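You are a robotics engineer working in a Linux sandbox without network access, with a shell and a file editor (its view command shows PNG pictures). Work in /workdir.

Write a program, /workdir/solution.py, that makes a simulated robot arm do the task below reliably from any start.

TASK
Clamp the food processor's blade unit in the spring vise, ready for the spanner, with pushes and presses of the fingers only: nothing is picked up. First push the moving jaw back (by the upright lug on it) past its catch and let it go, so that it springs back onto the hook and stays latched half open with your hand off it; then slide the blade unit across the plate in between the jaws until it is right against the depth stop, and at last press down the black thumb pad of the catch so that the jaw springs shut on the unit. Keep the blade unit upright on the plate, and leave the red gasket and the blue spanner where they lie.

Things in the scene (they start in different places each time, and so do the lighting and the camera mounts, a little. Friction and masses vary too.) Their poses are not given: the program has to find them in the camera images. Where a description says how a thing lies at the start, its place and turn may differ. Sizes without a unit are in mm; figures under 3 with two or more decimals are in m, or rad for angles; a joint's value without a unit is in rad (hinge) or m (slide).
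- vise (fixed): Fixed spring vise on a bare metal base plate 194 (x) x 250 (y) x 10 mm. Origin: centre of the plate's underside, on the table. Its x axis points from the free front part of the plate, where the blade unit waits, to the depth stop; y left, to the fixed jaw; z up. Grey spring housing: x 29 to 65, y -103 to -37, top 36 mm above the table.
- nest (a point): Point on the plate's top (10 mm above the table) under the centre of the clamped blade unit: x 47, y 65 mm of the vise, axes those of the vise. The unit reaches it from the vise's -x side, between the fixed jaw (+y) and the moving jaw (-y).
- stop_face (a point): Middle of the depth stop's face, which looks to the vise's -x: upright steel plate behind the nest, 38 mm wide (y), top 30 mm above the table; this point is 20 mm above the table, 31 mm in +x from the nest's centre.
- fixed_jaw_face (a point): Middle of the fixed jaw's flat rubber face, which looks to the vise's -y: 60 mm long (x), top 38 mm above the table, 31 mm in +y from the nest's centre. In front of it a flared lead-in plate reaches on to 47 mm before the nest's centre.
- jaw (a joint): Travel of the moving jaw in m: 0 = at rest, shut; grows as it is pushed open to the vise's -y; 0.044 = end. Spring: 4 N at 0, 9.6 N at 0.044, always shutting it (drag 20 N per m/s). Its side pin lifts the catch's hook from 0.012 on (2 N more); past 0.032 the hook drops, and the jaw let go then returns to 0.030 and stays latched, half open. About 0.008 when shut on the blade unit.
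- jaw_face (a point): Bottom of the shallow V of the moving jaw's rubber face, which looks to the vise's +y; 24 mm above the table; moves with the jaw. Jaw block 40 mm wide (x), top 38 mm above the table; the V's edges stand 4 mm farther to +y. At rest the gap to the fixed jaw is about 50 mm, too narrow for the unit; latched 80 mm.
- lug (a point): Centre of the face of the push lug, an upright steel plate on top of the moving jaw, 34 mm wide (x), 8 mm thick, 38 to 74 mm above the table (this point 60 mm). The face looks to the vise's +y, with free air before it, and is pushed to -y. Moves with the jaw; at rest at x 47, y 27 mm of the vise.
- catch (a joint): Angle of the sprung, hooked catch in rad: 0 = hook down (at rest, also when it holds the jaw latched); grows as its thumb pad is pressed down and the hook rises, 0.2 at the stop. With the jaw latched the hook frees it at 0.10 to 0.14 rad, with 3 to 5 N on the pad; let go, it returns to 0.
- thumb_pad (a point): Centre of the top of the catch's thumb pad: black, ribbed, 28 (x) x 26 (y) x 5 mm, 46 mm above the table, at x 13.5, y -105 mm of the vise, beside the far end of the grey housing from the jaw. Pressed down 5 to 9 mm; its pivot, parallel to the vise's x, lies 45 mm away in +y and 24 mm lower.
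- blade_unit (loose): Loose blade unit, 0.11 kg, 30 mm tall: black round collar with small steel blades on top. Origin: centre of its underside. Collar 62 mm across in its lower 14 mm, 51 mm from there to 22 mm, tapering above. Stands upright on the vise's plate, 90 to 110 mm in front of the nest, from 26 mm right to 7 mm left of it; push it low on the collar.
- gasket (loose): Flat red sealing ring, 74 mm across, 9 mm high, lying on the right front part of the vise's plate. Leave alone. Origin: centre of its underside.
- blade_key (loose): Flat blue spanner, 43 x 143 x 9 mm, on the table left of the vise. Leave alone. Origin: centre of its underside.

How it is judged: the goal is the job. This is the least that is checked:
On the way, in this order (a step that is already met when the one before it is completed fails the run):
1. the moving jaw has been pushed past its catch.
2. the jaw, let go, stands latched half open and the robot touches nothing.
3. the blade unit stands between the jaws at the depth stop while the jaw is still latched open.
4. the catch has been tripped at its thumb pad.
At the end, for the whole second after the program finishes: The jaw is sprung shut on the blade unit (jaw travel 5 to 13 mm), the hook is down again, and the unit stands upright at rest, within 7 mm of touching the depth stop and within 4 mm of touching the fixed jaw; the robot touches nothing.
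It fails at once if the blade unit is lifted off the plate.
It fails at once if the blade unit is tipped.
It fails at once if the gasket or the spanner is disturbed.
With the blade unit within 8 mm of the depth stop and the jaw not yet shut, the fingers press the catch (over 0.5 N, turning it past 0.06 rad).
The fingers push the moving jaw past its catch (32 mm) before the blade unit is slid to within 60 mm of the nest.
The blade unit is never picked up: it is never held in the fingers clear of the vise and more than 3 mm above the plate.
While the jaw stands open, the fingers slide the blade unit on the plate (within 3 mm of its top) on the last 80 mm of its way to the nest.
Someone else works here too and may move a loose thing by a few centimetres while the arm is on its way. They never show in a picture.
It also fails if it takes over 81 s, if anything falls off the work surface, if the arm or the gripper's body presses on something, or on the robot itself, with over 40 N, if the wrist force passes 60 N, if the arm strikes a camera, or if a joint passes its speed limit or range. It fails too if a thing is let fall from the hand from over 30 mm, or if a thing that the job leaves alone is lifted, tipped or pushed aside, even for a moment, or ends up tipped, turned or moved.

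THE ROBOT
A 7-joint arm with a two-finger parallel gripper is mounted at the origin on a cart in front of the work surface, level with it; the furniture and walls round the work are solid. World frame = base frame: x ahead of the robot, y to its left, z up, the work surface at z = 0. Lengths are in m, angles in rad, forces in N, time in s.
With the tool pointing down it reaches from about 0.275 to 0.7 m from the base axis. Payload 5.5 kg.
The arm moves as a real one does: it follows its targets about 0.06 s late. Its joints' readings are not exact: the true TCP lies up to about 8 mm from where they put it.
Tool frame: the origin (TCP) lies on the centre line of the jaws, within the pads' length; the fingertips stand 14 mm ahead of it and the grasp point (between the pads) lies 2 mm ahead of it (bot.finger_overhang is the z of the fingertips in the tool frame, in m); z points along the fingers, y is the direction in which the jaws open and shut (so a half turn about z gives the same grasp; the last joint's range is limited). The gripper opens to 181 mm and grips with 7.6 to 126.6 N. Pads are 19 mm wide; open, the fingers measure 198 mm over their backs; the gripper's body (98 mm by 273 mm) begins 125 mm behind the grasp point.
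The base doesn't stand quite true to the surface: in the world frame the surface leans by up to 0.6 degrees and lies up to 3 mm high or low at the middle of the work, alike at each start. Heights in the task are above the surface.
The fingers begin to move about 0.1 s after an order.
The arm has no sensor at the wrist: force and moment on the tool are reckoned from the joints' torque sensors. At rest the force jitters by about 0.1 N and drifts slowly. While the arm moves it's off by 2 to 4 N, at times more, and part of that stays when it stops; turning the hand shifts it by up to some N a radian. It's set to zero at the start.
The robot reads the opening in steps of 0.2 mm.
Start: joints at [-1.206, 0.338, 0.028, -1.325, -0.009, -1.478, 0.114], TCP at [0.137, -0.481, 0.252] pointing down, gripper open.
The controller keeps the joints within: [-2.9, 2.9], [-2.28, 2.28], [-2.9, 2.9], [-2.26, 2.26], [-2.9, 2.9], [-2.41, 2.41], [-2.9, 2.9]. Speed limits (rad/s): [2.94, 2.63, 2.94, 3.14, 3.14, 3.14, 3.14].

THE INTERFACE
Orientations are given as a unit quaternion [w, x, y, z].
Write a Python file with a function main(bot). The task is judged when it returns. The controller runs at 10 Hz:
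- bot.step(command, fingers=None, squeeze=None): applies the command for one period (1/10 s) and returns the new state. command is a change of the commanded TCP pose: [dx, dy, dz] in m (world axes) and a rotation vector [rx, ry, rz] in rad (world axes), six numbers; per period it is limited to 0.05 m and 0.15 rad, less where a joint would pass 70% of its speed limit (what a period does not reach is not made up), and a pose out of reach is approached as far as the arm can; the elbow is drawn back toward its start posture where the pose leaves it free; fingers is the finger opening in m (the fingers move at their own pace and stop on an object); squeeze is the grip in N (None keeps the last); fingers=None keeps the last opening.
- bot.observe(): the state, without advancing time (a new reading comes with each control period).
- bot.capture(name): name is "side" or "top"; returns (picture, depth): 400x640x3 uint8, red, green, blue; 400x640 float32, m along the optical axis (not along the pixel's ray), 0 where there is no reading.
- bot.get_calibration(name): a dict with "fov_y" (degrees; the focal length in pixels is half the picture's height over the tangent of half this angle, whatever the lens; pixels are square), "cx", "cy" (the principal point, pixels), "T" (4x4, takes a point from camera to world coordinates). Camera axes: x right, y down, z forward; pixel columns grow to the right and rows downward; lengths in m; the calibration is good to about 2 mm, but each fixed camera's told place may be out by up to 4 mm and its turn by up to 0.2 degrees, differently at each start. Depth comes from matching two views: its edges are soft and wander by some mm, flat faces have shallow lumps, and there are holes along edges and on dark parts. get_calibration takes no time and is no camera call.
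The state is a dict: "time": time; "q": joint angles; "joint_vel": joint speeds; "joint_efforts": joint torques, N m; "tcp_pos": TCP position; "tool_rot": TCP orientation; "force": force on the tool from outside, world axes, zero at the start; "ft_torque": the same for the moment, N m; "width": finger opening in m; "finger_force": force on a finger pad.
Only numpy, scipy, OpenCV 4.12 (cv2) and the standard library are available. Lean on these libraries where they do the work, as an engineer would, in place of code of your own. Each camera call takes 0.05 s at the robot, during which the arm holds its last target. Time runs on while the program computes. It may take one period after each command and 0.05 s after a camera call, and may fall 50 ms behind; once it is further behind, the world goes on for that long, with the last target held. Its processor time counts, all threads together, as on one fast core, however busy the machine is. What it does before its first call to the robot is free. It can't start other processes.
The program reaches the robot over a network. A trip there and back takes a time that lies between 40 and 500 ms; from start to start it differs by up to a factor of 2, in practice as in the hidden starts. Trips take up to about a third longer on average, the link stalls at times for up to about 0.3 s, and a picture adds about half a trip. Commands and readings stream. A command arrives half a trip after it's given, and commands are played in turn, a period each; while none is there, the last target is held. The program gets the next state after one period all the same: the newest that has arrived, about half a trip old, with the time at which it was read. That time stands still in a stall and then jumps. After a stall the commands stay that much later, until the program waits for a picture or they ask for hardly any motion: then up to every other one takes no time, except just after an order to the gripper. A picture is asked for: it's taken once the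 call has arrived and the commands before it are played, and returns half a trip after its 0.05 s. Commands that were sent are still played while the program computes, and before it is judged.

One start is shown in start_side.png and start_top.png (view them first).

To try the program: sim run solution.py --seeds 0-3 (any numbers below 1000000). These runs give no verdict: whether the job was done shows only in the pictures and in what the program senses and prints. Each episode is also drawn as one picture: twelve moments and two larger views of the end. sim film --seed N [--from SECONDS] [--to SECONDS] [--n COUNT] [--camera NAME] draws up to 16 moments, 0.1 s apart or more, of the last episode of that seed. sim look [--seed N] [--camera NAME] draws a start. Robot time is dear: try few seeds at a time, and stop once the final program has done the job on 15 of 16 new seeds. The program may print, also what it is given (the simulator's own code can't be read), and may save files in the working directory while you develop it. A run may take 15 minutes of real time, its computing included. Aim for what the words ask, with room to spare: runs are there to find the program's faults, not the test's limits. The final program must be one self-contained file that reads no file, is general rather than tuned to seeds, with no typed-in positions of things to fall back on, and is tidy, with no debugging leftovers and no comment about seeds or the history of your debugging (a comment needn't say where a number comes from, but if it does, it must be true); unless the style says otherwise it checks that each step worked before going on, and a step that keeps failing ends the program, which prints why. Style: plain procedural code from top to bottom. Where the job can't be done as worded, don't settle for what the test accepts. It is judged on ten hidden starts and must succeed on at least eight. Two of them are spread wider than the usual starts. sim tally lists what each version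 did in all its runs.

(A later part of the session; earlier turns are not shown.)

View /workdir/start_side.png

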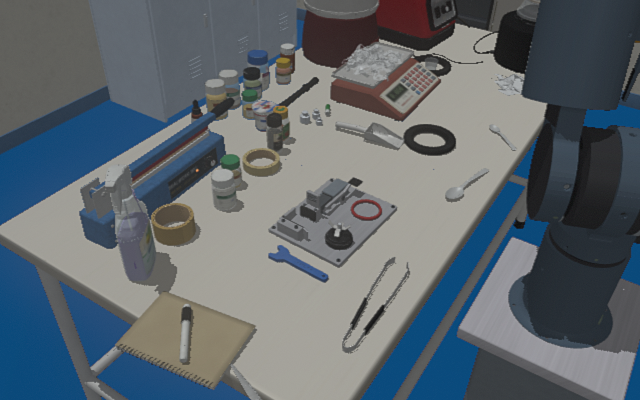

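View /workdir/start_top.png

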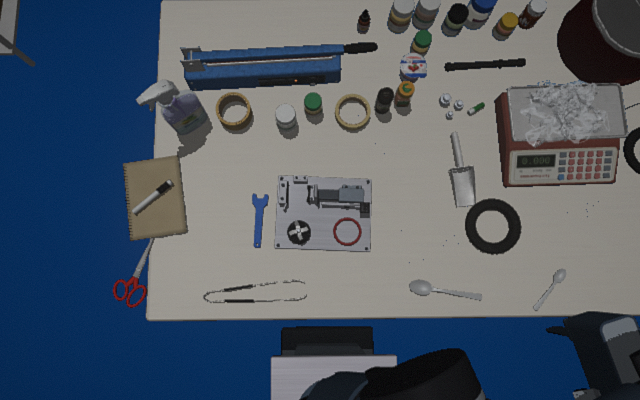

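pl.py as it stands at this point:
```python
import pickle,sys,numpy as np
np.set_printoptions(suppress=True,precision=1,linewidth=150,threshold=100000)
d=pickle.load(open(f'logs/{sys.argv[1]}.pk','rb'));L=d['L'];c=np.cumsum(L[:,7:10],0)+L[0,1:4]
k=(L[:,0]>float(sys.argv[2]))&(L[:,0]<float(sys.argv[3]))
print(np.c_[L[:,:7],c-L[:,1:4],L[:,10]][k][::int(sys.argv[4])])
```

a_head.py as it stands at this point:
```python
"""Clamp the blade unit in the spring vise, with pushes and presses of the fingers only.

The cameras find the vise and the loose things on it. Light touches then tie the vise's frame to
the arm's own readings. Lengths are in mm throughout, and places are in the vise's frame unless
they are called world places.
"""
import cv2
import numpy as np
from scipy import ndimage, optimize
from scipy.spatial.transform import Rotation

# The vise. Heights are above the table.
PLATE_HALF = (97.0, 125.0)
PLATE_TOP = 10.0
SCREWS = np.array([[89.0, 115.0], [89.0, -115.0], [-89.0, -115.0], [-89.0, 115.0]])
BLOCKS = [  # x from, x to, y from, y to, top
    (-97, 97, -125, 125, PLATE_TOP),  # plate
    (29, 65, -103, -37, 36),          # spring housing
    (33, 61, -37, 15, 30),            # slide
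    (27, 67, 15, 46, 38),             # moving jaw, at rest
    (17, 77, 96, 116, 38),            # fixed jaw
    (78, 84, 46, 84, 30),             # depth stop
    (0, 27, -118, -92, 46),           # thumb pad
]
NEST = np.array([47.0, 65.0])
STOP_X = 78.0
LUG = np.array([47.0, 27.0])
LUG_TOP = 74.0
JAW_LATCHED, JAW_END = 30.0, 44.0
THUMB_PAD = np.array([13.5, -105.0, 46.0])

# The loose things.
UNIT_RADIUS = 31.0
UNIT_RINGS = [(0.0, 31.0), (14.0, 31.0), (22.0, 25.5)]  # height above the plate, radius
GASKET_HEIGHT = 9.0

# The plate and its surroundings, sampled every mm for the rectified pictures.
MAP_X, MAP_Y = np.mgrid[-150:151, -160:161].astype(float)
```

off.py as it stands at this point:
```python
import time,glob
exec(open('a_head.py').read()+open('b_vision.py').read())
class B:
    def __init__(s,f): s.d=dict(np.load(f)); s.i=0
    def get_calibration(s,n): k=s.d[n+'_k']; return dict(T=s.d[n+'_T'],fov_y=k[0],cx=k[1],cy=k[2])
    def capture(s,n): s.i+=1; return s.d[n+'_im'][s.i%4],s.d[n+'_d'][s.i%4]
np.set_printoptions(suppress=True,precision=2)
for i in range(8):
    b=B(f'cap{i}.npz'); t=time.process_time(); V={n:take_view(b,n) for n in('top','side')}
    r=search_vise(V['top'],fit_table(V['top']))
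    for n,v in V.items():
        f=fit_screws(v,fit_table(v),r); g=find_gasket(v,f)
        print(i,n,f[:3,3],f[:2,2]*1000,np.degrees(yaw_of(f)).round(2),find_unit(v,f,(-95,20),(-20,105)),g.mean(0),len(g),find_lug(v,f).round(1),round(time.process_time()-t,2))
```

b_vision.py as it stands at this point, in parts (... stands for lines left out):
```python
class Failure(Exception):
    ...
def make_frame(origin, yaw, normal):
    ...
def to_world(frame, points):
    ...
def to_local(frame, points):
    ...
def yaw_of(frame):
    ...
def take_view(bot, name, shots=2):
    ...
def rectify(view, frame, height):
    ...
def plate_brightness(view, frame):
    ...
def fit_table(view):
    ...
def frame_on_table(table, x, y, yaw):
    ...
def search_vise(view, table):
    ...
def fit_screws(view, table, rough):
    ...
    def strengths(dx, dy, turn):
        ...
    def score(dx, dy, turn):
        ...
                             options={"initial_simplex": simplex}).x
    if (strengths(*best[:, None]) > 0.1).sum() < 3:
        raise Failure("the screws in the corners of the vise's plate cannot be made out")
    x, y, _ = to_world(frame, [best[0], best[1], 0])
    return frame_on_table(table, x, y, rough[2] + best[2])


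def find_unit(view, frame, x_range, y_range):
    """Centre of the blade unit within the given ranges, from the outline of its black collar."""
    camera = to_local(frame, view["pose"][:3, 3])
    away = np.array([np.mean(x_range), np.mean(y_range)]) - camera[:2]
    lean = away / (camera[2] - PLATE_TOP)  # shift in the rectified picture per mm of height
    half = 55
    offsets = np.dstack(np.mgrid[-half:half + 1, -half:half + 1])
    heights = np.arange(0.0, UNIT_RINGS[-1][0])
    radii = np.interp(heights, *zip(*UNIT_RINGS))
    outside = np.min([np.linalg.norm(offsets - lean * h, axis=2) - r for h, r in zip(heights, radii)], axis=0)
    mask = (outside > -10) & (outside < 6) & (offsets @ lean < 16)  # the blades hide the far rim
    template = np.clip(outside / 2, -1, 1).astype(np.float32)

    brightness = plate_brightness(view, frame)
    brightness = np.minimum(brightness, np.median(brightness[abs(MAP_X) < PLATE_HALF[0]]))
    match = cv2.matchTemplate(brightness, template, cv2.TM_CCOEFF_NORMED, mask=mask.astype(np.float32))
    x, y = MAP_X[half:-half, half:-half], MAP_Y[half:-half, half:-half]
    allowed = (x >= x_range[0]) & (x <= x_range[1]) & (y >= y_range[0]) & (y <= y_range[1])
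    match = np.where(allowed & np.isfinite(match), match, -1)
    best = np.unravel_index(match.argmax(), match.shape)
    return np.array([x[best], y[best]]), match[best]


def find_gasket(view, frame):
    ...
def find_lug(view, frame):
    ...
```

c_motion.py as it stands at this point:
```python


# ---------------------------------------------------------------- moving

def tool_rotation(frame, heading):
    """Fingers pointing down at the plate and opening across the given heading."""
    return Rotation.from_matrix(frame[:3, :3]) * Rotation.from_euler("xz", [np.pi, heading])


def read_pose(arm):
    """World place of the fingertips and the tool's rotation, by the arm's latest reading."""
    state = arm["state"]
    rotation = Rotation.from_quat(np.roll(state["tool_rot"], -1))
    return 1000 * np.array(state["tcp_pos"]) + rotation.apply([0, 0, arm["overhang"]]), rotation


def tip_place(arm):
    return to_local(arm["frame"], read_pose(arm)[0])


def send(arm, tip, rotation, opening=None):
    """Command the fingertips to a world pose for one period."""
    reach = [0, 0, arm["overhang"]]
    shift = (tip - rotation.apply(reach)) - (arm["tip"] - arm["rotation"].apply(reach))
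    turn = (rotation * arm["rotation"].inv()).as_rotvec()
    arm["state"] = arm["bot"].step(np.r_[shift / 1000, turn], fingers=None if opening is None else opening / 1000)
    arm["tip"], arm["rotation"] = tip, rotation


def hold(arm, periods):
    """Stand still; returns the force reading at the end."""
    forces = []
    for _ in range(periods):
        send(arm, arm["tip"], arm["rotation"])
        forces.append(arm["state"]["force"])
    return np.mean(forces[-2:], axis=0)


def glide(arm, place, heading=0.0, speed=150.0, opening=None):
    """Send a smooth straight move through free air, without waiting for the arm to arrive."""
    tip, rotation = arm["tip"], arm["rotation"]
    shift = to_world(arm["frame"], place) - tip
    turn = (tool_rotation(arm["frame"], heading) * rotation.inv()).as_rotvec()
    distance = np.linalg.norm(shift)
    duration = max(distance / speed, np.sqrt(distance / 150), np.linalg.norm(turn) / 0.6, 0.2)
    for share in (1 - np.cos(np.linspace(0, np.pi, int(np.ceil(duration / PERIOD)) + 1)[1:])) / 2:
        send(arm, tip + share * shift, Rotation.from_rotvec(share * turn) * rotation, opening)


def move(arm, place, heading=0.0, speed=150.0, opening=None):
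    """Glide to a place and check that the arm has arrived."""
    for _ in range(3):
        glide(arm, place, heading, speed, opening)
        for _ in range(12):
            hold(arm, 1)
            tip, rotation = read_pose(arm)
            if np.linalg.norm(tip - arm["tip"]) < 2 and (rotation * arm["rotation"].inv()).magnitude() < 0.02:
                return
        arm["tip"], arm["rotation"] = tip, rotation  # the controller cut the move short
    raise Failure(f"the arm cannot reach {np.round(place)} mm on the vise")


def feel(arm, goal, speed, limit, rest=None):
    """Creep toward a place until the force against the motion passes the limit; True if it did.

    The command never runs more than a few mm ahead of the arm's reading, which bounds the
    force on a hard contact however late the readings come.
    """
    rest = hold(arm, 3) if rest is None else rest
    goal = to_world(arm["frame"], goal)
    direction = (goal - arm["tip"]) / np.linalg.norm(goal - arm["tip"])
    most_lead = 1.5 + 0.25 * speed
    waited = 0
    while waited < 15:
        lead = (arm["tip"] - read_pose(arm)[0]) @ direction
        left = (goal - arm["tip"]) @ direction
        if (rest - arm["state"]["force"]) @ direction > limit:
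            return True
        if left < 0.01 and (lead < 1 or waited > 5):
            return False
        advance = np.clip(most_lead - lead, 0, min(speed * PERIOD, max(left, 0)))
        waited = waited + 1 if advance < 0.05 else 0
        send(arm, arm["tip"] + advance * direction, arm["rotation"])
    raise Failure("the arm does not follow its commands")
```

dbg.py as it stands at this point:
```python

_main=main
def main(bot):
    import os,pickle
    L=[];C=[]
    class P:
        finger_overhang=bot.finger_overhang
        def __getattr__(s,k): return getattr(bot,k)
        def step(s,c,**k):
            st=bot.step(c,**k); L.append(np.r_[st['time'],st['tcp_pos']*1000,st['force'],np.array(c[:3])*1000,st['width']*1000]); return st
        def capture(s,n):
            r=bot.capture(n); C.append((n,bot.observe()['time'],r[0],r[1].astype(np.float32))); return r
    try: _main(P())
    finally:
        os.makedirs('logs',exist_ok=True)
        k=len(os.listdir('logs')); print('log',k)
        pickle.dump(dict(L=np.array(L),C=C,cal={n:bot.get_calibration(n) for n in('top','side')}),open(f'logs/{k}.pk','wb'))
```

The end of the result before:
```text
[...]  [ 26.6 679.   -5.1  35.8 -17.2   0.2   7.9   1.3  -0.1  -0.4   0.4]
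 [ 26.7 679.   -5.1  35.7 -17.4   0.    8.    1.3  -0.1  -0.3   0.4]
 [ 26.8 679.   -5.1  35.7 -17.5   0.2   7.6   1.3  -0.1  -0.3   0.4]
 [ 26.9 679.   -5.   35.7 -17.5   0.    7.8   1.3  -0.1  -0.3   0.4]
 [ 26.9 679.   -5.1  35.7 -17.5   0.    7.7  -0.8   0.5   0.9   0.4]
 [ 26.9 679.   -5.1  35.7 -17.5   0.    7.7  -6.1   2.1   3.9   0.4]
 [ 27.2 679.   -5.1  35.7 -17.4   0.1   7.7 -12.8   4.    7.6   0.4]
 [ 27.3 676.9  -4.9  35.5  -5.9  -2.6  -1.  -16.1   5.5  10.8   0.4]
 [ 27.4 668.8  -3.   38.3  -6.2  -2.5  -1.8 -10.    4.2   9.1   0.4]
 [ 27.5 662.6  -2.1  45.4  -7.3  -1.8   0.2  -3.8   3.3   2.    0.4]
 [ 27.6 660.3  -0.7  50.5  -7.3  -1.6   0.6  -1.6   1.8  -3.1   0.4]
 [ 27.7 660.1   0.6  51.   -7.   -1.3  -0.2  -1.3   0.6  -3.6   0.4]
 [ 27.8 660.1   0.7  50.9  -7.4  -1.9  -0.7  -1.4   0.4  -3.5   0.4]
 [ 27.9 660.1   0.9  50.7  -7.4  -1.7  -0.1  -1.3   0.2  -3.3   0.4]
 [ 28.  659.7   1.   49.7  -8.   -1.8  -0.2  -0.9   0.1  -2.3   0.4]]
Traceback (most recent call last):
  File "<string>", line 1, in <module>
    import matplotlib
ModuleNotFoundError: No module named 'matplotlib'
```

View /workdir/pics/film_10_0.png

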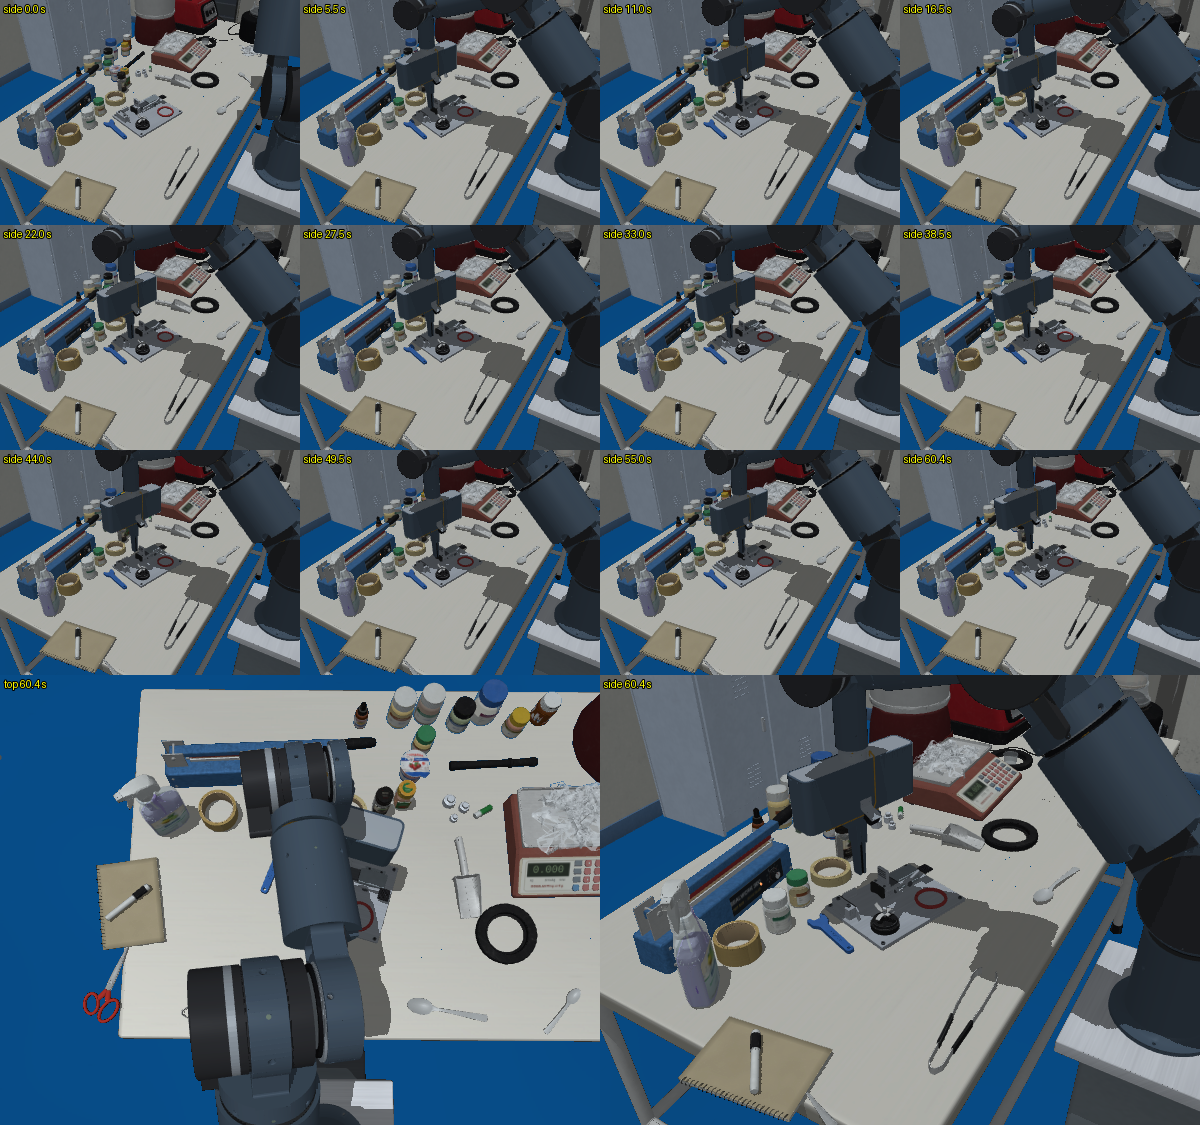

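```bash
cd /workdir; python3 - <<'E'
h=open('a_head.py').read()
h=h.replace("STOP_X = 78.0\n","STOP_X = 78.0\nFIXED_JAW_Y = 96.0\n")
h=h.replace("# The plate and its surr",'''# The arm and its fingers.
PERIOD = 0.1
FINGER_HALF = np.array([9.5, 9.4])  # half width and thickness of the shut fingers, near their tips
CRADLE = 30.0                       # finger opening that cradles the round collar between two edges
SEAT = FINGER_HALF[0] + np.sqrt(UNIT_RADIUS ** 2 - (CRADLE / 2) ** 2)  # fingers to cradled unit's centre
PLACE_ERROR = 16.0                  # how far cameras and arm may disagree before the touches
TRAVEL_Z, HOVER_Z, LUG_Z, PUSH_Z = 100.0, 72.0, 56.0, PLATE_TOP + 5.5  # heights of the fingertips
LANE_Y = NEST[1] - 3.0              # the unit slides in just clear of the fixed jaw
BETWEEN_JAWS = np.array([NEST[0], 60.0])
TRIES = 3

# The plate and its surr''')
open('a_head.py','w').write(h)
v=open('b_vision.py').read()
v=v.replace('''def find_unit(view, frame, x_range, y_range):
    """Centre of the blade unit within the given ranges, from the outline of its black collar."""
    camera = to_local(frame, view["pose"][:3, 3])
    away = np.array([np.mean(x_range), np.mean(y_range)]) - camera[:2]
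    lean = away / (camera[2] - PLATE_TOP)  # shift in the rectified picture per mm of height
''','''def find_unit(view, frame, least_match):
    """Centre of the blade unit from the outline of its black collar; None if it is not seen."""
    camera = to_local(frame, view["pose"][:3, 3])
    lean = -camera[:2] / (camera[2] - PLATE_TOP)  # shift in the rectified picture per mm of height
''')
v=v.replace("allowed = (x >= x_range[0]) & (x <= x_range[1]) & (y >= y_range[0]) & (y <= y_range[1])","allowed = (x < NEST[0] + 8) & (y > -20)")
v=v.replace("    return np.array([x[best], y[best]]), match[best]","    print('  dbg unit', x[best], y[best], match[best])\n    return np.array([x[best], y[best]]) if match[best] > least_match else None")
open('b_vision.py','w').write(v)
m=open('c_motion.py').read()
m=m[:m.index('def feel(')]+'''def line(start, goal, speed, heading=0.0):
    """A straight path as a list of (place, heading), one for each period."""
    steps = int(np.ceil(np.linalg.norm(np.subtract(goal, start)) / (speed * PERIOD)))
    return [(place, heading) for place in np.linspace(start, goal, steps + 1)[1:]]


def feel(arm, path, limit):
    """Follow a path until the force against the motion passes the limit; True if it did.

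    The command never runs more than a few mm ahead of the arm's reading, which bounds the
    force on a hard contact however late the readings come.
    """
    rest = hold(arm, 3)
    for place, heading in path:
        tip = to_world(arm["frame"], place)
        stride = np.linalg.norm(tip - arm["tip"])
        direction = (tip - arm["tip"]) / max(stride, 1e-6)
        for _ in range(20):
            push = (rest - arm["state"]["force"]) @ direction
            if push > limit:
                return True
            lead = (arm["tip"] - read_pose(arm)[0]) @ direction
            if lead < 1.5 + 2 * stride + max(push, 0) / 3:  # the arm yields up to 1 mm per 3 N
                break
            hold(arm, 1)
        else:
            raise Failure("the arm does not follow its commands")
        send(arm, tip, tool_rotation(arm["frame"], heading))
    return (rest - hold(arm, 3)) @ direction > limit


def commanded_place(arm):
    return to_local(arm["frame"], arm["tip"])


def rise(arm, height, heading=0.0):
    glide(arm, [*commanded_place(arm)[:2], height], heading)
'''
open('c_motion.py','w').write(m)
E
cat > d_task.py <<'E'


# ---------------------------------------------------------------- the job

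def survey(bot):
    """Find the vise. Returns its frame for each camera, a first frame for the arm, and the lug's y."""
    views = {name: take_view(bot, name) for name in ("top", "side")}
    tables = {name: fit_table(view) for name, view in views.items()}
    rough = search_vise(views["top"], tables["top"])
    frames = {name: fit_screws(view, tables[name], rough) for name, view in views.items()}
    blend = 0.65 * frames["top"] + 0.35 * frames["side"]
    origin = [*blend[:2, 3], 0.0]  # the table lies closer to z = 0 than the cameras can tell
    return frames, make_frame(origin, yaw_of(blend), blend[:3, 2]), find_lug(views["side"], frames["side"])


def jaw_travel(arm, scene):
    """How far the moving jaw stands open; the fingers must be clear of the lug."""
    travel = scene["lug_at_rest"] - find_lug(take_view(arm["bot"], "side"), scene["frames"]["side"])
    print('  dbg travel', travel, arm['state']['time'])
    return travel


def is_latched(travel):
    return travel > JAW_LATCHED - 10


def latch_jaw(arm, scene):
    """Push the lug back to the end of its travel, then let the jaw return onto the hook."""
    start = np.array([*BETWEEN_JAWS, LUG_Z])
    end = np.array([LUG[0], LUG[1] - JAW_END + FINGER_HALF[1], LUG_Z])
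    margin = np.array([0, PLACE_ERROR, 0])
    glide(arm, [*BETWEEN_JAWS, 160], speed=280, opening=0)
    for attempt in range(TRIES):
        move(arm, start)
        feel(arm, line(start, end + margin / 2, 18) + line(end + margin / 2, end - margin, 9), 15 + 4 * attempt)
        print('  dbg lug', tip_place(arm), arm['state']['time'])
        glide(arm, commanded_place(arm) + [0, 22, 0], speed=25)
        move(arm, [*BETWEEN_JAWS, TRAVEL_Z])
        if is_latched(jaw_travel(arm, scene)):
            return
    raise Failure("the jaw does not stay latched")


def touch(arm, axis, sign, contact, name):
    """Feel for a face of the vise and shift the arm's frame so that the contact is where it should be."""
    toward = sign * np.eye(3)[axis]
    start, goal = contact - PLACE_ERROR * toward, contact + PLACE_ERROR * toward
    for _ in range(TRIES):
        move(arm, start)
        if feel(arm, line(start, goal, 8), 5):
            rest_on = tip_place(arm)
            glide(arm, rest_on - 5 * toward)
            if (rest_on - start) @ toward > 1:
                print('  dbg touch', name, rest_on[axis] - contact[axis], arm['state']['time'])
                arm["frame"][:3, 3] += (rest_on[axis] - contact[axis]) * arm["frame"][:3, axis]
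                return
    raise Failure(f"the fingers cannot find the {name}")


def touch_off(arm):
    """Tie the arm's readings to the vise, by light touches between the open jaws."""
    touch(arm, 2, -1, np.array([*BETWEEN_JAWS, PLATE_TOP]), "plate")
    touch(arm, 0, 1, np.array([STOP_X - FINGER_HALF[0], BETWEEN_JAWS[1], 20]), "depth stop")
    touch(arm, 1, 1, np.array([NEST[0], FIXED_JAW_Y - FINGER_HALF[1], 20]), "fixed jaw")


def look_from_above(arm, scene):
    """Take the arm out of the top camera's way and find the blade unit."""
    rise(arm, TRAVEL_Z)
    move(arm, [-60, -260, 200], speed=280)
    view = take_view(arm["bot"], "top")
    unit = find_unit(view, scene["frames"]["top"], 0.5)
    if unit is None:
        raise Failure("the blade unit cannot be seen on the plate")
    return unit


def look_from_side(arm, scene):
    """Find the blade unit with the arm in place (None if it is hidden), and note the gasket."""
    view = take_view(arm["bot"], "side")
    scene["gasket"] = np.vstack([scene["gasket"], find_gasket(view, scene["frames"]["side"])])
    return find_unit(view, scene["frames"]["side"], 0.8)


def plan_push(unit, gasket):
    """Path of the fingers that brings the cradled unit along a curve into the lane, to the stop."""
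    corner = np.array([max(-8, unit[0] + 8 + abs(LANE_Y - unit[1]) * 0.8), LANE_Y])
    corner[0] = min(corner[0], NEST[0] - 4)
    straight = np.array([min(corner[0] + 22, NEST[0] - 2), LANE_Y])
    lengths = np.linalg.norm(corner - unit) + np.linalg.norm(straight - corner)
    t = np.linspace(0, 1, int(lengths / (15 * PERIOD)) + 2)[:, None]
    centres = (1 - t) ** 2 * unit + 2 * t * (1 - t) * corner + t ** 2 * straight
    tangents = (1 - t) * (corner - unit) + t * (straight - corner)
    courses = np.arctan2(tangents[:, 1], tangents[:, 0])

    for skew in np.radians([0, 10, 20, 30]):  # the cradle still holds the unit when pushing askew
        headings = np.minimum(courses, max(courses.max() - skew, 0))
        ahead = np.column_stack([np.cos(headings), np.sin(headings)])
        places = centres - SEAT * ahead
        landing = places[0] - 12 * ahead[0]
        right = np.column_stack([ahead[:, 1], -ahead[:, 0]]) * (CRADLE + FINGER_HALF[1]) / 2
        right_finger = np.vstack([landing + right[0], places + right])
        if len(gasket) == 0 or distance.cdist(right_finger, gasket).min() > 15:
            break
    else:
        raise Failure("the gasket lies where the fingers would have to push")

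    near, past = [NEST[0] - SEAT - 2, LANE_Y, PUSH_Z], [NEST[0] - SEAT + 6, LANE_Y, PUSH_Z]
    path = [(np.array([*landing, PUSH_Z]), headings[0])]
    path += line(path[0][0], [*places[0], PUSH_Z], 15, headings[0])
    path += [(np.array([*place, PUSH_Z]), heading) for place, heading in zip(places[1:], headings[1:])]
    return path + line(path[-1][0], near, 15) + line(near, past, 6)


def line_up(arm, scene, unit):
    """Lower the open fingers behind the unit, looking again on the way in case it has been moved."""
    for _ in range(2 * TRIES):
        path = plan_push(unit, scene["gasket"])
        landing, heading = path[0]
        glide(arm, [*landing[:2], TRAVEL_Z], heading, speed=200, opening=CRADLE)
        for height in (HOVER_Z, PUSH_Z):
            if height == HOVER_Z:
                move(arm, [*landing[:2], height], heading)
            else:
                glide(arm, [*landing[:2], 42], heading)
                if feel(arm, line([*landing[:2], 42], landing, 15, heading), 6):
                    break
            seen = look_from_side(arm, scene)
            if seen is not None and np.linalg.norm(seen - unit) > 5:
                unit = seen
                break
        else:
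            return path[1:]
        rise(arm, TRAVEL_Z, heading)
    raise Failure("the fingers cannot get down behind the blade unit")


def slide_unit(arm, scene):
    """Push the blade unit between the jaws until it is felt to stand against the depth stop."""
    move(arm, [*BETWEEN_JAWS, TRAVEL_Z])
    unit = look_from_side(arm, scene)
    for _ in range(TRIES):
        if unit is None:
            unit = look_from_above(arm, scene)
        stopped = feel(arm, line_up(arm, scene, unit), 9)
        shortfall = NEST[0] - SEAT - tip_place(arm)[0]
        print('  dbg push', stopped, shortfall, tip_place(arm), arm['state']['time'])
        ahead = to_local(arm["frame"], arm["tip"] + arm["rotation"].apply([1, 0, 0])) - commanded_place(arm)
        heading = np.arctan2(ahead[1], ahead[0])
        glide(arm, commanded_place(arm) - 9 * ahead, heading)
        rise(arm, TRAVEL_Z, heading)
        if stopped and abs(shortfall) < 3.5:
            return
        unit = None
    raise Failure("the blade unit does not get to the depth stop")


def trip_catch(arm, scene):
    """Press the thumb pad along its arc about the catch's pivot, until the jaw has sprung shut."""
    above, pressed = THUMB_PAD + [0, 0, 6], THUMB_PAD + [0, -6, -12]
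    move(arm, [*THUMB_PAD[:2], TRAVEL_Z], opening=0)
    if not is_latched(jaw_travel(arm, scene)):
        raise Failure("the jaw came off its hook before the catch was pressed")
    for attempt in range(TRIES):
        move(arm, above, speed=60)
        r=feel(arm, line(above, THUMB_PAD, 8) + line(THUMB_PAD, pressed, 8), 10 + 4 * attempt)
        print('  dbg press', r, tip_place(arm), arm['state']['time'])
        hold(arm, 4)
        glide(arm, above, speed=30)
        move(arm, [*THUMB_PAD[:2], TRAVEL_Z])
        if not is_latched(jaw_travel(arm, scene)):
            return
    raise Failure("the catch does not let the jaw go")


def check_clamped(arm, scene):
    offset = look_from_above(arm, scene) - NEST
    if abs(offset[0]) > 5 or abs(offset[1]) > 4:
        raise Failure(f"the jaw has shut, but the blade unit stands {offset} mm off the nest")


def main(bot):
    try:
        frames, arm_frame, lug_at_rest = survey(bot)
        scene = {"frames": frames, "lug_at_rest": lug_at_rest, "gasket": np.empty((0, 2))}
        arm = {"bot": bot, "state": bot.observe(), "frame": arm_frame, "overhang": 1000 * bot.finger_overhang}
        arm["tip"], arm["rotation"] = read_pose(arm)
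        latch_jaw(arm, scene)
        touch_off(arm)
        slide_unit(arm, scene)
        trip_catch(arm, scene)
        check_clamped(arm, scene)
        print("Done: the blade unit is clamped at the depth stop.")
    except Failure as reason:
        print(f"Stopped: {reason}.")
E
sed -i 's/^from scipy.spatial.transform/from scipy.spatial import distance\n&/' a_head.py
sed -i 's/distance = np.linalg.norm(shift)/length = np.linalg.norm(shift)/; s/max(distance \/ speed, np.sqrt(distance/max(length \/ speed, np.sqrt(length/' c_motion.py
sed -i 's/^    import os,pickle/    import os,pickle; np.set_printoptions(suppress=True,precision=1)/' dbg.py
cat a_head.py b_vision.py c_motion.py d_task.py dbg.py > run.py; sim run run.py --seeds 1-2
```

```text
seed 1: ran (49.39 s, 0.18 s of it while the program computed)
  peaks (forces smoothed over 0.04 s; joint_speed as a share of its limit): {'wrist_N': 37.26, 'joint_speed': 0.25}
  printed:
      dbg lug [ 47.1 -11.4  56.4] 10.075
      dbg travel 29.36960732918174 11.775
      dbg touch plate 6.264819450263122 14.9333
      dbg touch depth stop 1.9850863221041521 18.5333
      dbg touch fixed jaw -3.054463084869525 21.5333
      dbg unit -58.0 54.0 0.9325276
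      dbg unit -58.0 54.0 0.9341684
      dbg unit -58.0 54.0 0.9336879
      dbg push True -2.81078862643386 [13.2 61.6 15.7] 37.125
      dbg travel 28.262900000260625 39.525
      dbg press True [  13.8 -109.7   38.2] 43.1833
      dbg travel 6.487575939885403 45.9833
      dbg unit 48.0 66.0 0.5962167
    Done: the blade unit is clamped at the depth stop.
    log 1
seed 2: ran (69.2 s, 0.23 s of it while the program computed)
  peaks (forces smoothed over 0.04 s; joint_speed as a share of its limit): {'wrist_N': 26.0, 'joint_speed': 0.28}
  printed:
      dbg lug [ 46.5 -11.4  55.1] 10.1583
      dbg travel 30.303826734741932 11.8583
      dbg touch plate 6.517894802924445 14.9833
      dbg touch depth stop -0.6137065042586869 18.2833
      dbg touch fixed jaw -2.9958326972078595 21.3833
      dbg unit -42.0 47.0 0.94924855
      dbg unit -42.0 47.0 0.9150663
      dbg unit -42.0 47.0 0.8255276
      dbg push True -3.5102416225699358 [13.9 61.7 15.8] 36.1333
      dbg unit 49.0 60.0 0.6301073
      dbg unit 47.0 61.0 0.6491893
      dbg unit 47.0 61.0 0.648549
      dbg push True -78.28823178740582 [88.7 47.1 15.9] 49.375
      dbg unit 49.0 60.0 0.63131416
      dbg unit 47.0 61.0 0.6491557
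      dbg unit 47.0 61.0 0.6486672
      dbg push True -78.27744742516023 [88.6 47.  15.9] 66.7583
    Stopped: the blade unit does not get to the depth stop.
    log 2
seed 1 drawn, picture: /workdir/pics/film_12_1.png
seed 2 drawn, picture: /workdir/pics/film_12_2.png
2 run
```

```bash
cd /workdir; cat > pk.py <<'E'
import pickle,sys,numpy as np
np.set_printoptions(suppress=True,precision=1,linewidth=150,threshold=100000)
for a in sys.argv[1:]:
    L=pickle.load(open(f'logs/{a}.pk','rb'))['L'];f=L[:,4:7]-np.median(L[60:,4:7],0);n=np.linalg.norm(f,axis=1)
    print(a,[(round(float(L[i,0]),1),int(n[i])) for i in range(len(n)) if n[i]>12 and n[i]==n[max(0,i-12):i+12].max()])
E
python3 pk.py 1 2; python3 pl.py 1 27 38.5 2; python3 pl.py 1 41.5 44.5 1;  sim film --seed 1 --from 26 --to 46 --n 12 --camera side
```

View /workdir/pics/film_12_1.png

```text
1 [(7.8, 14), (10.3, 25), (14.7, 27), (18.3, 14), (21.3, 18), (37.2, 13), (43.9, 37)]
2 [(7.7, 12), (10.4, 23), (14.7, 26), (36.2, 16), (49.5, 21), (67.0, 20)]
[[ 27.1 390.4  53.6  40.5   1.3   7.3   0.6  -0.    0.3  -2.   30. ]
 [ 27.3 390.4  53.6  37.5   1.3   7.1  -0.1  -0.    0.3  -2.   30. ]
 [ 27.5 389.9  53.5  35.5   1.1   7.4  -0.3   0.4   0.4  -0.   30. ]
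 [ 27.9 389.7  53.4  35.6   1.2   7.5  -0.    0.6   0.5  -0.1  30. ]
 [ 28.1 389.6  53.5  35.7   1.5   7.3  -0.2   0.8   0.4  -0.2  30. ]
 [ 28.3 389.1  53.3  35.1   1.2   7.1  -0.6   4.    1.9   0.5  30. ]
 [ 28.5 394.2  54.7  35.4   0.6   6.9  -0.3   1.6   1.7   0.1  30. ]
 [ 28.7 397.   55.6  35.9   0.3   7.1  -1.1   1.5   2.   -0.4  30. ]
 [ 28.9 399.9  56.4  36.1   0.6   7.4  -1.4   1.4   2.4  -0.6  30. ]
 [ 29.1 403.   58.3  36.2   1.3   8.3  -1.2   2.    2.3  -0.6  30. ]
 [ 29.3 406.5  60.7  36.   -0.6   7.1  -0.2   2.    1.7  -0.4  30. ]
 [ 29.5 410.2  62.8  36.   -0.3   7.4   0.7   1.9   1.3  -0.4  30. ]
 [ 29.7 413.6  64.6  36.1  -0.4   6.8   0.8   1.8   1.1  -0.4  30. ]
 [ 29.9 417.   66.4  36.1  -0.6   6.9   0.6   1.8   0.9  -0.4  30. ]
 [ 30.1 420.2  68.1  36.1  -1.3   6.8   1.2   1.8   0.7  -0.4  30. ]
 [ 30.3 423.4  69.9  36.1  -1.3   7.4   0.5   1.8   0.5  -0.4  30. ]
 [ 30.5 426.5  71.6  36.1  -0.2   8.2   0.8   1.8   0.2  -0.4  30. ]
 [ 30.7 429.5  73.3  36.1  -0.3   8.1   0.6   1.8  -0.1  -0.4  30. ]
 [ 30.9 432.3  75.   36.1  -0.    7.6   0.7   1.9  -0.4  -0.3  30. ]
 [ 31.1 435.3  76.1  36.1  -0.4   7.9   0.5   1.8  -0.1  -0.3  30. ]
 [ 31.3 438.3  76.6  36.2  -0.7   7.3   0.    1.5   0.7  -0.4  30. ]
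 [ 31.5 441.   77.7  36.2  -0.7   6.7   0.1   1.4   0.9  -0.4  30. ]
 [ 31.7 443.7  78.9  36.2  -1.4   6.9   0.5   1.3   0.9  -0.4  30. ]
 [ 31.9 446.2  80.1  36.2  -1.5   7.1   0.2   1.3   0.9  -0.4  30. ]
 [ 32.1 448.6  81.2  36.3  -1.4   7.    0.6   1.2   0.9  -0.4  30. ]
 [ 32.3 451.   82.4  36.3  -1.8   6.7   1.1   1.2   0.9  -0.4  30. ]
 [ 32.5 453.3  83.5  36.3  -1.9   7.1   1.6   1.1   0.9  -0.4  30. ]
 [ 32.7 455.4  84.6  36.3  -2.    6.8   2.    1.1   0.9  -0.4  30. ]
 [ 32.9 457.5  85.7  36.3  -1.6   6.7   1.6   1.    0.8  -0.4  30. ]
 [ 33.1 459.5  86.7  36.3  -2.1   6.4   1.4   1.    0.9  -0.4  30. ]
 [ 33.3 461.4  87.6  36.3  -1.8   6.5   1.9   0.9   1.   -0.4  30. ]
 [ 33.5 463.3  88.4  36.3  -2.2   6.8   1.5   0.8   1.1  -0.4  30. ]
 [ 33.7 465.1  89.1  36.3  -1.7   6.5   1.3   0.8   1.4  -0.4  30. ]
 [ 33.9 466.8  89.7  36.4  -1.9   6.8   1.    1.2   1.7  -0.4  30. ]
 [ 34.1 469.4  92.1  36.4  -0.3   5.7   0.5   1.5   0.1  -0.5  30. ]
 [ 34.3 472.   93.5  36.3  -0.8   6.3   0.9   1.7  -0.5  -0.4  30. ]
 [ 34.5 475.   93.5  36.4  -1.    6.4   0.9   1.5   0.3  -0.4  30. ]
 [ 34.7 477.9  93.9  36.4  -1.    6.4   1.1   1.5   0.7  -0.4  30. ]
 [ 34.9 480.8  94.6  36.4  -0.5   6.3   0.9   1.5   0.7  -0.4  30. ]
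 [ 35.1 483.6  95.4  36.4  -0.7   6.9   1.6   1.5   0.7  -0.4  30. ]
 [ 35.3 486.5  96.2  36.4  -0.8   6.6   1.7   1.5   0.7  -0.4  30. ]
 [ 35.5 489.3  97.   36.5  -1.2   6.5   1.7   1.5   0.7  -0.4  30. ]
 [ 35.7 492.2  97.8  36.4  -1.4   6.6   1.6   1.5   0.7  -0.4  30. ]
 [ 35.9 495.   98.5  36.5  -1.4   6.7   2.1   1.5   0.7  -0.5  30. ]
 [ 36.1 497.1  99.1  36.3  -1.4   6.6   2.    0.5   0.4  -0.3  30. ]
 [ 36.3 498.2  99.4  36.6  -1.    6.8   1.    0.5   0.4  -0.5  30. ]
 [ 36.5 499.3  99.7  36.5  -1.    6.7   0.7   0.5   0.4  -0.5  30. ]
 [ 36.7 500.3 100.   36.5  -0.8   6.7   1.    0.6   0.5  -0.4  30. ]
 [ 36.9 501.  100.1  36.4  -3.7   5.5   2.6   1.    0.6  -0.4  30. ]
 [ 37.1 501.3 100.1  36.3  -8.4   4.6   5.9   1.9   0.9  -0.2  30. ]
 [ 37.3 501.4 100.2  36.2  -9.6   3.9   7.2  -4.8  -0.9  -0.2  30. ]
 [ 37.5 495.9  98.5  35.    1.3   7.1  -0.4  -1.4   0.2   4.2  30. ]
 [ 37.7 490.6  97.4  44.4   0.9   7.3  -2.    3.7   1.2  17.7  30. ]
 [ 37.9 491.4  98.4  75.1   1.3   8.4  -0.7   2.9  -0.1  19.3  30. ]
 [ 38.1 492.3  97.9 106.7   1.8   7.4   0.4   1.9   0.3  10.6  30. ]
 [ 38.3 493.8  97.8 121.4   2.7   6.9  -0.4   1.3  -2.3  -0.9  30. ]]
[[ 41.6 545.6 -60.9  69.1   1.3   7.9   1.6  -0.1   0.3  -1.7   0.4]
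 [ 41.7 545.7 -60.9  68.7   1.1   7.8   1.7  -0.2   0.3  -2.1   0.4]
 [ 41.8 545.9 -60.9  68.3   1.2   7.6   2.   -0.4   0.3  -2.4   0.4]
 [ 41.9 546.  -60.9  67.9   1.2   7.4   1.7  -0.5  -0.   -2.7   0.4]
 [ 42.  546.2 -61.   67.6   1.3   7.8   1.6  -0.5  -0.3  -3.1   0.4]
 [ 42.1 546.4 -61.4  67.    1.3   7.8   1.8  -0.6  -0.3  -3.2   0.4]
 [ 42.2 546.5 -61.8  65.9   1.3   7.7   9.8  -0.7  -0.2  -2.8   0.4]
 [ 42.3 546.7 -62.4  64.9   2.1   7.    6.9  -0.7   0.1  -2.5   0.4]
 [ 42.4 546.8 -62.8  64.1   3.    6.4   5.2  -0.7   0.2  -2.5   0.4]
 [ 42.5 546.3 -62.9  63.1   2.6   6.7   5.4  -0.1  -0.1  -2.1   0.4]
 [ 42.6 546.4 -63.3  62.2   2.1   6.4   5.3  -0.2   0.   -1.9   0.4]
 [ 42.7 546.5 -63.7  61.4   2.5   6.    5.3  -0.2   0.   -1.8   0.4]
 [ 42.8 546.6 -64.   60.6   2.7   4.7   5.2  -0.2   0.   -1.8   0.4]
 [ 42.9 546.7 -64.4  59.8   2.5   4.6   5.1  -0.1   0.   -1.7   0.4]
 [ 43.  546.8 -64.6  59.1   2.9   4.8   5.5  -0.1  -0.   -1.7   0.4]
 [ 43.1 546.8 -64.9  58.4   2.3   5.6  11.9  -0.1  -0.1  -1.7   0.4]
 [ 43.2 547.  -65.   58.1  -0.    8.   21.2  -0.2  -0.3  -2.1   0.4]
 [ 43.3 547.  -65.1  57.7  -2.5   9.8  29.6  -0.2  -0.2  -1.7   0.4]
 [ 43.4 547.1 -65.2  57.5  -3.5  10.6  35.   -0.3  -0.2  -1.5   0.4]
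 [ 43.5 547.1 -65.2  57.5  -3.9  10.4  35.5  -0.3  -0.2  -1.5   0.4]
 [ 43.6 547.1 -65.2  57.5  -4.6  10.5  35.7  -0.3  -0.2  -1.5   0.4]
 [ 43.7 547.2 -65.2  57.5  -5.3  10.6  36.4  -0.5   0.2  -0.4   0.4]
 [ 43.8 547.2 -65.1  57.4  -5.9  10.3  36.8  -0.7   1.    2.5   0.4]
 [ 43.9 547.2 -65.2  57.4  -5.9   9.5  37.   -1.1   2.2   6.5   0.4]
 [ 44.  546.7 -65.   58.1   8.5   7.   18.6  -0.9   3.2   9.8   0.4]
 [ 44.1 543.8 -64.5  60.2   4.1   6.9   3.4   1.8   3.5  10.7   0.4]
 [ 44.2 541.1 -63.8  63.1   3.6   7.8   2.7   4.4   3.2   8.8   0.4]
 [ 44.3 540.9 -62.7  67.    0.6   7.4  -1.5   4.6   2.    8.1   0.4]
 [ 44.4 542.7 -62.   70.7   0.5   7.8  -1.2   2.7   1.3  13.2   0.4]
 [ 44.5 543.  -61.5  76.3   1.    6.9  -1.9   2.4   0.8  19.6   0.4]]
picture: /workdir/pics/part_0_1.png
```

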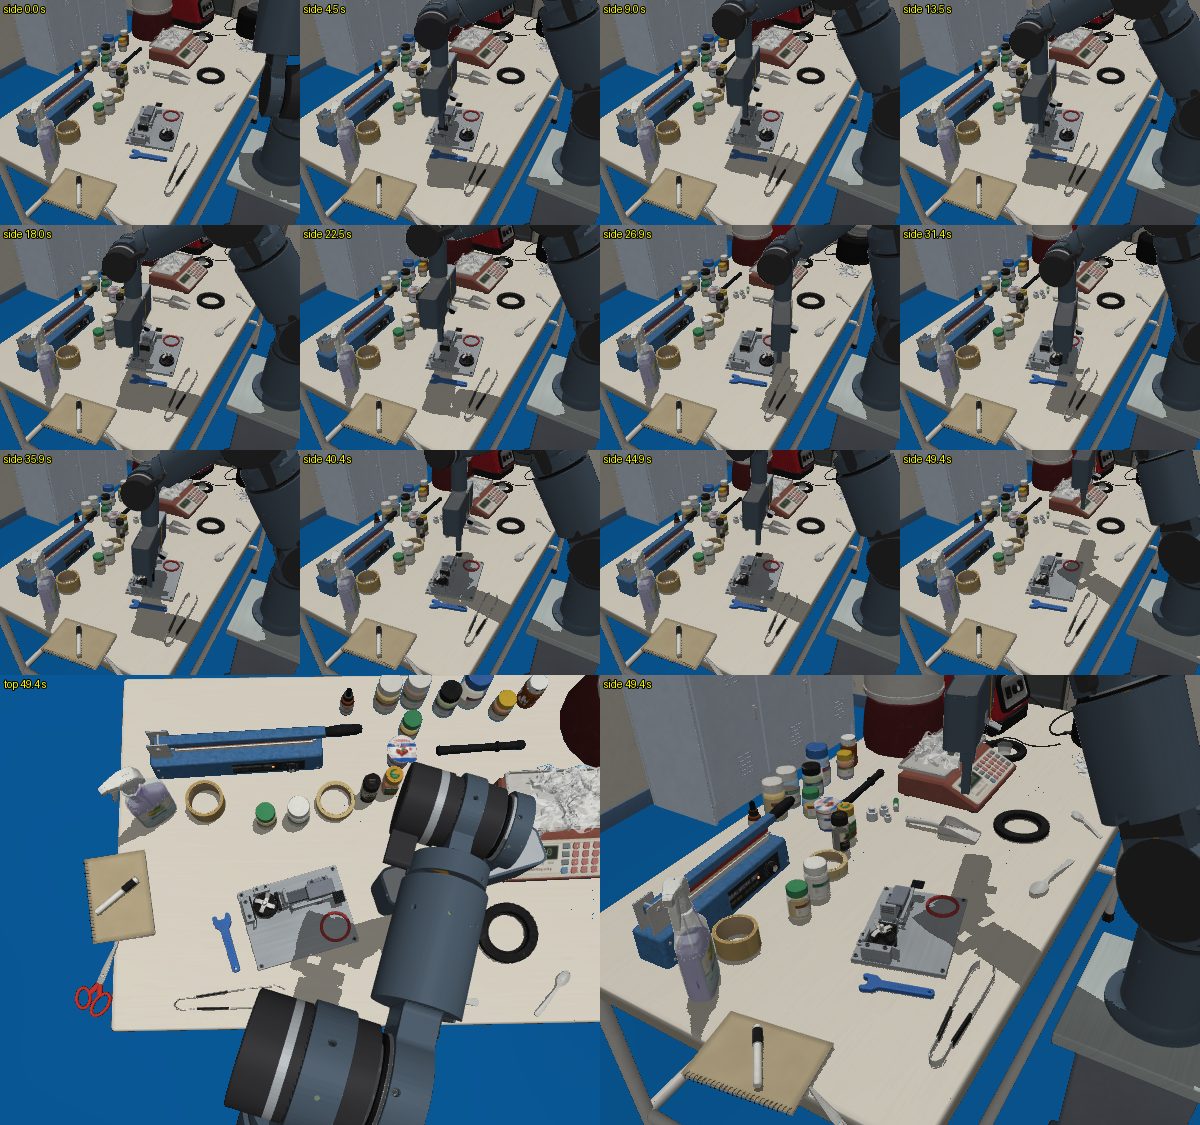

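```bash
cd /workdir; python3 - <<'E'
import re
h=open('a_head.py').read()
h=re.sub(r"SEAT = .*","SEAT = 33.5                         # from the fingers' centre line to the cradled unit's centre",h)
h=h.replace("UNIT_RADIUS = 31.0\n","")
open('a_head.py','w').write(h)
t=open('d_task.py').read()
a=t.index('def plan_push');b=t.index('    for skew in')
t=t[:a]+'''def plan_curve(unit):
    """Places and courses of the unit's centre, one for each period, on a curve into the lane."""
    if unit[0] > 10:  # already in the mouth of the jaws: straight on
        return unit[None], np.zeros(1)
    corner = np.array([np.clip(unit[0] + 8 + 0.8 * abs(LANE_Y - unit[1]), -8, 22), LANE_Y])
    end = corner + [22, 0]
    length = np.linalg.norm(corner - unit) + np.linalg.norm(end - corner)
    t = np.linspace(0, 1, int(length / (PUSH_SPEED * PERIOD)) + 2)[:, None]
    tangents = (1 - t) * (corner - unit) + t * (end - corner)
    centres = (1 - t) ** 2 * unit + 2 * t * (1 - t) * corner + t ** 2 * end
    return centres, np.arctan2(tangents[:, 1], tangents[:, 0])


def plan_push(unit, gasket):
    """Path of the fingers from their landing behind the unit until it meets the depth stop."""
    centres, courses = plan_curve(unit)
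'''+t[b:]
a=t.index('    near, past =');b=t.index('def line_up')
t=t[:a]+'''    near = [max(places[-1, 0], NEST[0] - SEAT - 3), places[-1, 1], PUSH_Z]
    past = [NEST[0] - SEAT + 6, places[-1, 1], PUSH_Z]
    path = [(np.array([*landing, PUSH_Z]), headings[0])]
    path += line(path[0][0], [*places[0], PUSH_Z], PUSH_SPEED, headings[0])
    path += [(np.array([*place, PUSH_Z]), heading) for place, heading in zip(places[1:], headings[1:])]
    return path + line(path[-1][0], near, PUSH_SPEED) + line(near, past, 6)


'''+t[b:]
t=t.replace("places[0] - 12 * ahead[0]","places[0] - 15 * ahead[0]")
t=t.replace("def touch(arm, axis, sign, contact, name)","def touch(arm, name, axis, sign, contact, speed)").replace("line(start, goal, 8), 5)","line(start, goal, speed), 5)")
t=t.replace('touch(arm, 2, -1, np.array([*BETWEEN_JAWS, PLATE_TOP]), "plate")','touch(arm, "plate", 2, -1, np.array([*BETWEEN_JAWS, PLATE_TOP]), 5)')
t=t.replace('touch(arm, 0, 1, np.array([STOP_X - FINGER_HALF[0], BETWEEN_JAWS[1], 20]), "depth stop")','touch(arm, "depth stop", 0, 1, np.array([STOP_X - FINGER_HALF[0], BETWEEN_JAWS[1], 20]), 8)')
t=t.replace('touch(arm, 1, 1, np.array([NEST[0], FIXED_JAW_Y - FINGER_HALF[1], 20]), "fixed jaw")','touch(arm, "fixed jaw", 1, 1, np.array([NEST[0], FIXED_JAW_Y - FINGER_HALF[1], 20]), 8)')
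t=t.replace("line(above, THUMB_PAD, 8) + line(THUMB_PAD, pressed, 8), 10 + 4 * attempt)","line(above, THUMB_PAD, 5) + line(THUMB_PAD, pressed, 4), 9 + 4 * attempt)").replace("        hold(arm, 4)\n","")
t=t.replace('["top"], 0.5)','["top"], 0.4)').replace('["side"], 0.8)','["side"], 0.7)')
t=t.replace("    blend =","    find_unit(views['side'],frames['side'],0);print('  dbg gasket',find_gasket(views['side'],frames['side']).mean(0),frames['top'][:3,3],np.degrees(yaw_of(frames['top'])).round())  # dbg\n    blend =")
open('d_task.py','w').write(t)
h=open('a_head.py').read().replace("TRIES = 3","PUSH_SPEED = 15.0\nTRIES = 3");open('a_head.py','w').write(h)
E
cat a_head.py b_vision.py c_motion.py d_task.py dbg.py > run.py; sim run run.py --seeds 2-7
```

```text
seed 2: ran (49.8 s, 0.26 s of it while the program computed)
  peaks (forces smoothed over 0.04 s; joint_speed as a share of its limit): {'wrist_N': 22.65, 'joint_speed': 0.26}
  printed:
      dbg unit -42.0 48.0 0.95101273
      dbg gasket [-52.3 -66.9] [492.6  99.2   7.8] -14.0
      dbg lug [ 46.5 -11.4  55.1] 10.1917
      dbg travel 31.172202570278138 11.8917
      dbg touch plate 6.569854459647612 15.825
      dbg touch depth stop -0.6007323706642183 18.9667
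      dbg touch fixed jaw -2.972013106085498 22.225
      dbg unit -42.0 47.0 0.94964665
      dbg unit -42.0 47.0 0.91500956
      dbg unit -42.0 47.0 0.82545954
      dbg push True -0.40687845758143304 [13.9 61.7 15.8] 36.5333
      dbg travel 29.918217451658876 38.9333
      dbg press True [  13.8 -109.5   37.9] 44.1917
      dbg travel 7.679990027929783 46.1917
      dbg unit 48.0 65.0 0.5052397
    Done: the blade unit is clamped at the depth stop.
    log 3
seed 3: ran (51.91 s, 0.35 s of it while the program computed)
  peaks (forces smoothed over 0.04 s; joint_speed as a share of its limit): {'wrist_N': 21.44, 'joint_speed': 0.27}
  printed:
      dbg unit -60.0 53.0 0.9392513
      dbg gasket [-46.8 -76. ] [612.3   2.8   2.4] 3.0
      dbg lug [48.9 -9.8 56. ] 9.9917
      dbg travel 34.53123680166131 11.6917
      dbg touch plate 7.7882992272475065 15.4333
      dbg touch depth stop 3.1422997737227547 19.0333
      dbg touch fixed jaw -1.414677465868749 22.8333
      dbg unit -60.0 53.0 0.9605314
      dbg unit -60.0 53.0 0.9503345
      dbg unit -61.0 53.0 0.9004646
      dbg push True -0.34382535085719823 [13.8 61.6 15.7] 38.2917
      dbg travel 35.90093501645869 40.6917
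      dbg press True [  13.6 -109.6   37.6] 46.15
      dbg travel 8.860323650937001 48.55
      dbg unit 49.0 64.0 0.5850285
    Done: the blade unit is clamped at the depth stop.
    log 3
seed 4: ran (52.99 s, 0.28 s of it while the program computed)
  peaks (forces smoothed over 0.04 s; joint_speed as a share of its limit): {'wrist_N': 20.5, 'joint_speed': 0.28}
  printed:
      dbg unit -51.0 52.0 0.9786004
      dbg gasket [-46.3 -69.3] [590.6  35.9  -5.2] -15.0
      dbg lug [46.6 -9.6 56.5] 11.3917
      dbg travel 30.573846343501163 13.0917
      dbg touch plate 7.834378539458907 16.825
      dbg touch depth stop 5.21037197671329 20.725
      dbg touch fixed jaw -1.1491486595817832 24.025
      dbg unit -50.0 51.0 0.96690243
      dbg unit -51.0 51.0 0.9379453
      dbg unit -51.0 50.0 0.7709087
      dbg push True -0.2996942443412447 [13.8 61.7 15.7] 39.25
      dbg travel 30.162180478079733 41.75
      dbg press True [  13.8 -109.4   37.6] 47.425
      dbg travel 6.747961786494059 49.625
      dbg unit 49.0 68.0 0.51674175
    Done: the blade unit is clamped at the depth stop.
    log 5
seed 5: ran (51.22 s, 0.22 s of it while the program computed)
  peaks (forces smoothed over 0.04 s; joint_speed as a share of its limit): {'wrist_N': 24.31, 'joint_speed': 0.26}
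  printed:
      dbg unit -43.0 41.0 0.9449803
      dbg gasket [-54.2 -62.1] [510.   51.1   2.1] -7.0
      dbg lug [48.1 -8.5 57.3] 10.0917
      dbg travel 30.396563314991234 11.7917
      dbg touch plate 6.694903683644409 15.7
      dbg touch depth stop 2.6783435406952094 19.6
      dbg touch fixed jaw -0.03231040994045031 23.1
      dbg unit -43.0 41.0 0.92687505
      dbg unit -43.0 40.0 0.9596621
      dbg unit -43.0 40.0 0.94581515
      dbg push True 0.5535234813499414 [12.9 61.8 15.8] 37.6167
      dbg travel 31.137705451654536 40.0167
      dbg press True [  13.7 -109.4   37.8] 45.375
      dbg travel 6.954915190544099 47.475
      dbg unit 48.0 63.0 0.5316631
    Done: the blade unit is clamped at the depth stop.
    log 4
seed 6: ran (51.91 s, 0.2 s of it while the program computed)
  peaks (forces smoothed over 0.04 s; joint_speed as a share of its limit): {'wrist_N': 23.26, 'joint_speed': 0.28}
  printed:
      dbg unit -45.0 53.0 0.94258183
      dbg gasket [-48.2 -77.3] [621.6  13.6   3.5] -4.0
      dbg lug [46.6 -9.8 56.3] 9.9167
      dbg travel 28.36432360197587 11.6167
      dbg touch plate 7.806945855688724 15.3917
      dbg touch depth stop 1.6056736766128097 18.8917
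      dbg touch fixed jaw -1.3960588730852521 22.3917
      dbg unit -44.0 53.0 0.95279855
      dbg unit -45.0 53.0 0.93602717
      dbg unit -45.0 52.0 0.81392276
      dbg push True 0.2794565067606438 [13.2 61.6 15.7] 36.825
      dbg travel 26.50769608522579 39.325
      dbg press True [  13.7 -109.5   37.8] 44.9
      dbg travel 4.213920606497446 47.6
      dbg unit 49.0 65.0 0.57184166
    Done: the blade unit is clamped at the depth stop.
    log 6
seed 7: ran (57.7 s, 0.29 s of it while the program computed)
  peaks (forces smoothed over 0.04 s; joint_speed as a share of its limit): {'wrist_N': 21.32, 'joint_speed': 0.24}
  printed:
      dbg unit -57.0 68.0 0.9509157
      dbg gasket [-46.4 -67.8] [567.4  50.6   3.1] -9.0
      dbg lug [ 49.  -11.6  57.1] 16.475
      dbg travel 28.329945459812457 18.1667
      dbg touch plate 7.2801525866013 21.9833
      dbg touch depth stop 1.9747190796914253 25.4833
      dbg touch fixed jaw -3.1461057543921243 28.4833
      dbg unit -57.0 69.0 0.9515305
      dbg unit -58.0 68.0 0.9395338
      dbg unit -58.0 68.0 0.7825285
      dbg push True -1.34452939913872 [14.8 61.7 15.8] 44.1167
      dbg travel 28.1767105601111 46.6083
      dbg press True [  13.7 -109.3   37.9] 52.0583
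      dbg travel 6.490475862854797 54.25
      dbg unit 48.0 67.0 0.5043618
    Done: the blade unit is clamped at the depth stop.
    log 7
seed 2 drawn, picture: /workdir/pics/film_18_2.png
seed 3 drawn, picture: /workdir/pics/film_18_3.png
seed 4 drawn, picture: /workdir/pics/film_18_4.png
seed 5 drawn, picture: /workdir/pics/film_18_5.png
seed 6 drawn, picture: /workdir/pics/film_18_6.png
seed 7 drawn, picture: /workdir/pics/film_18_7.png
6 run
```

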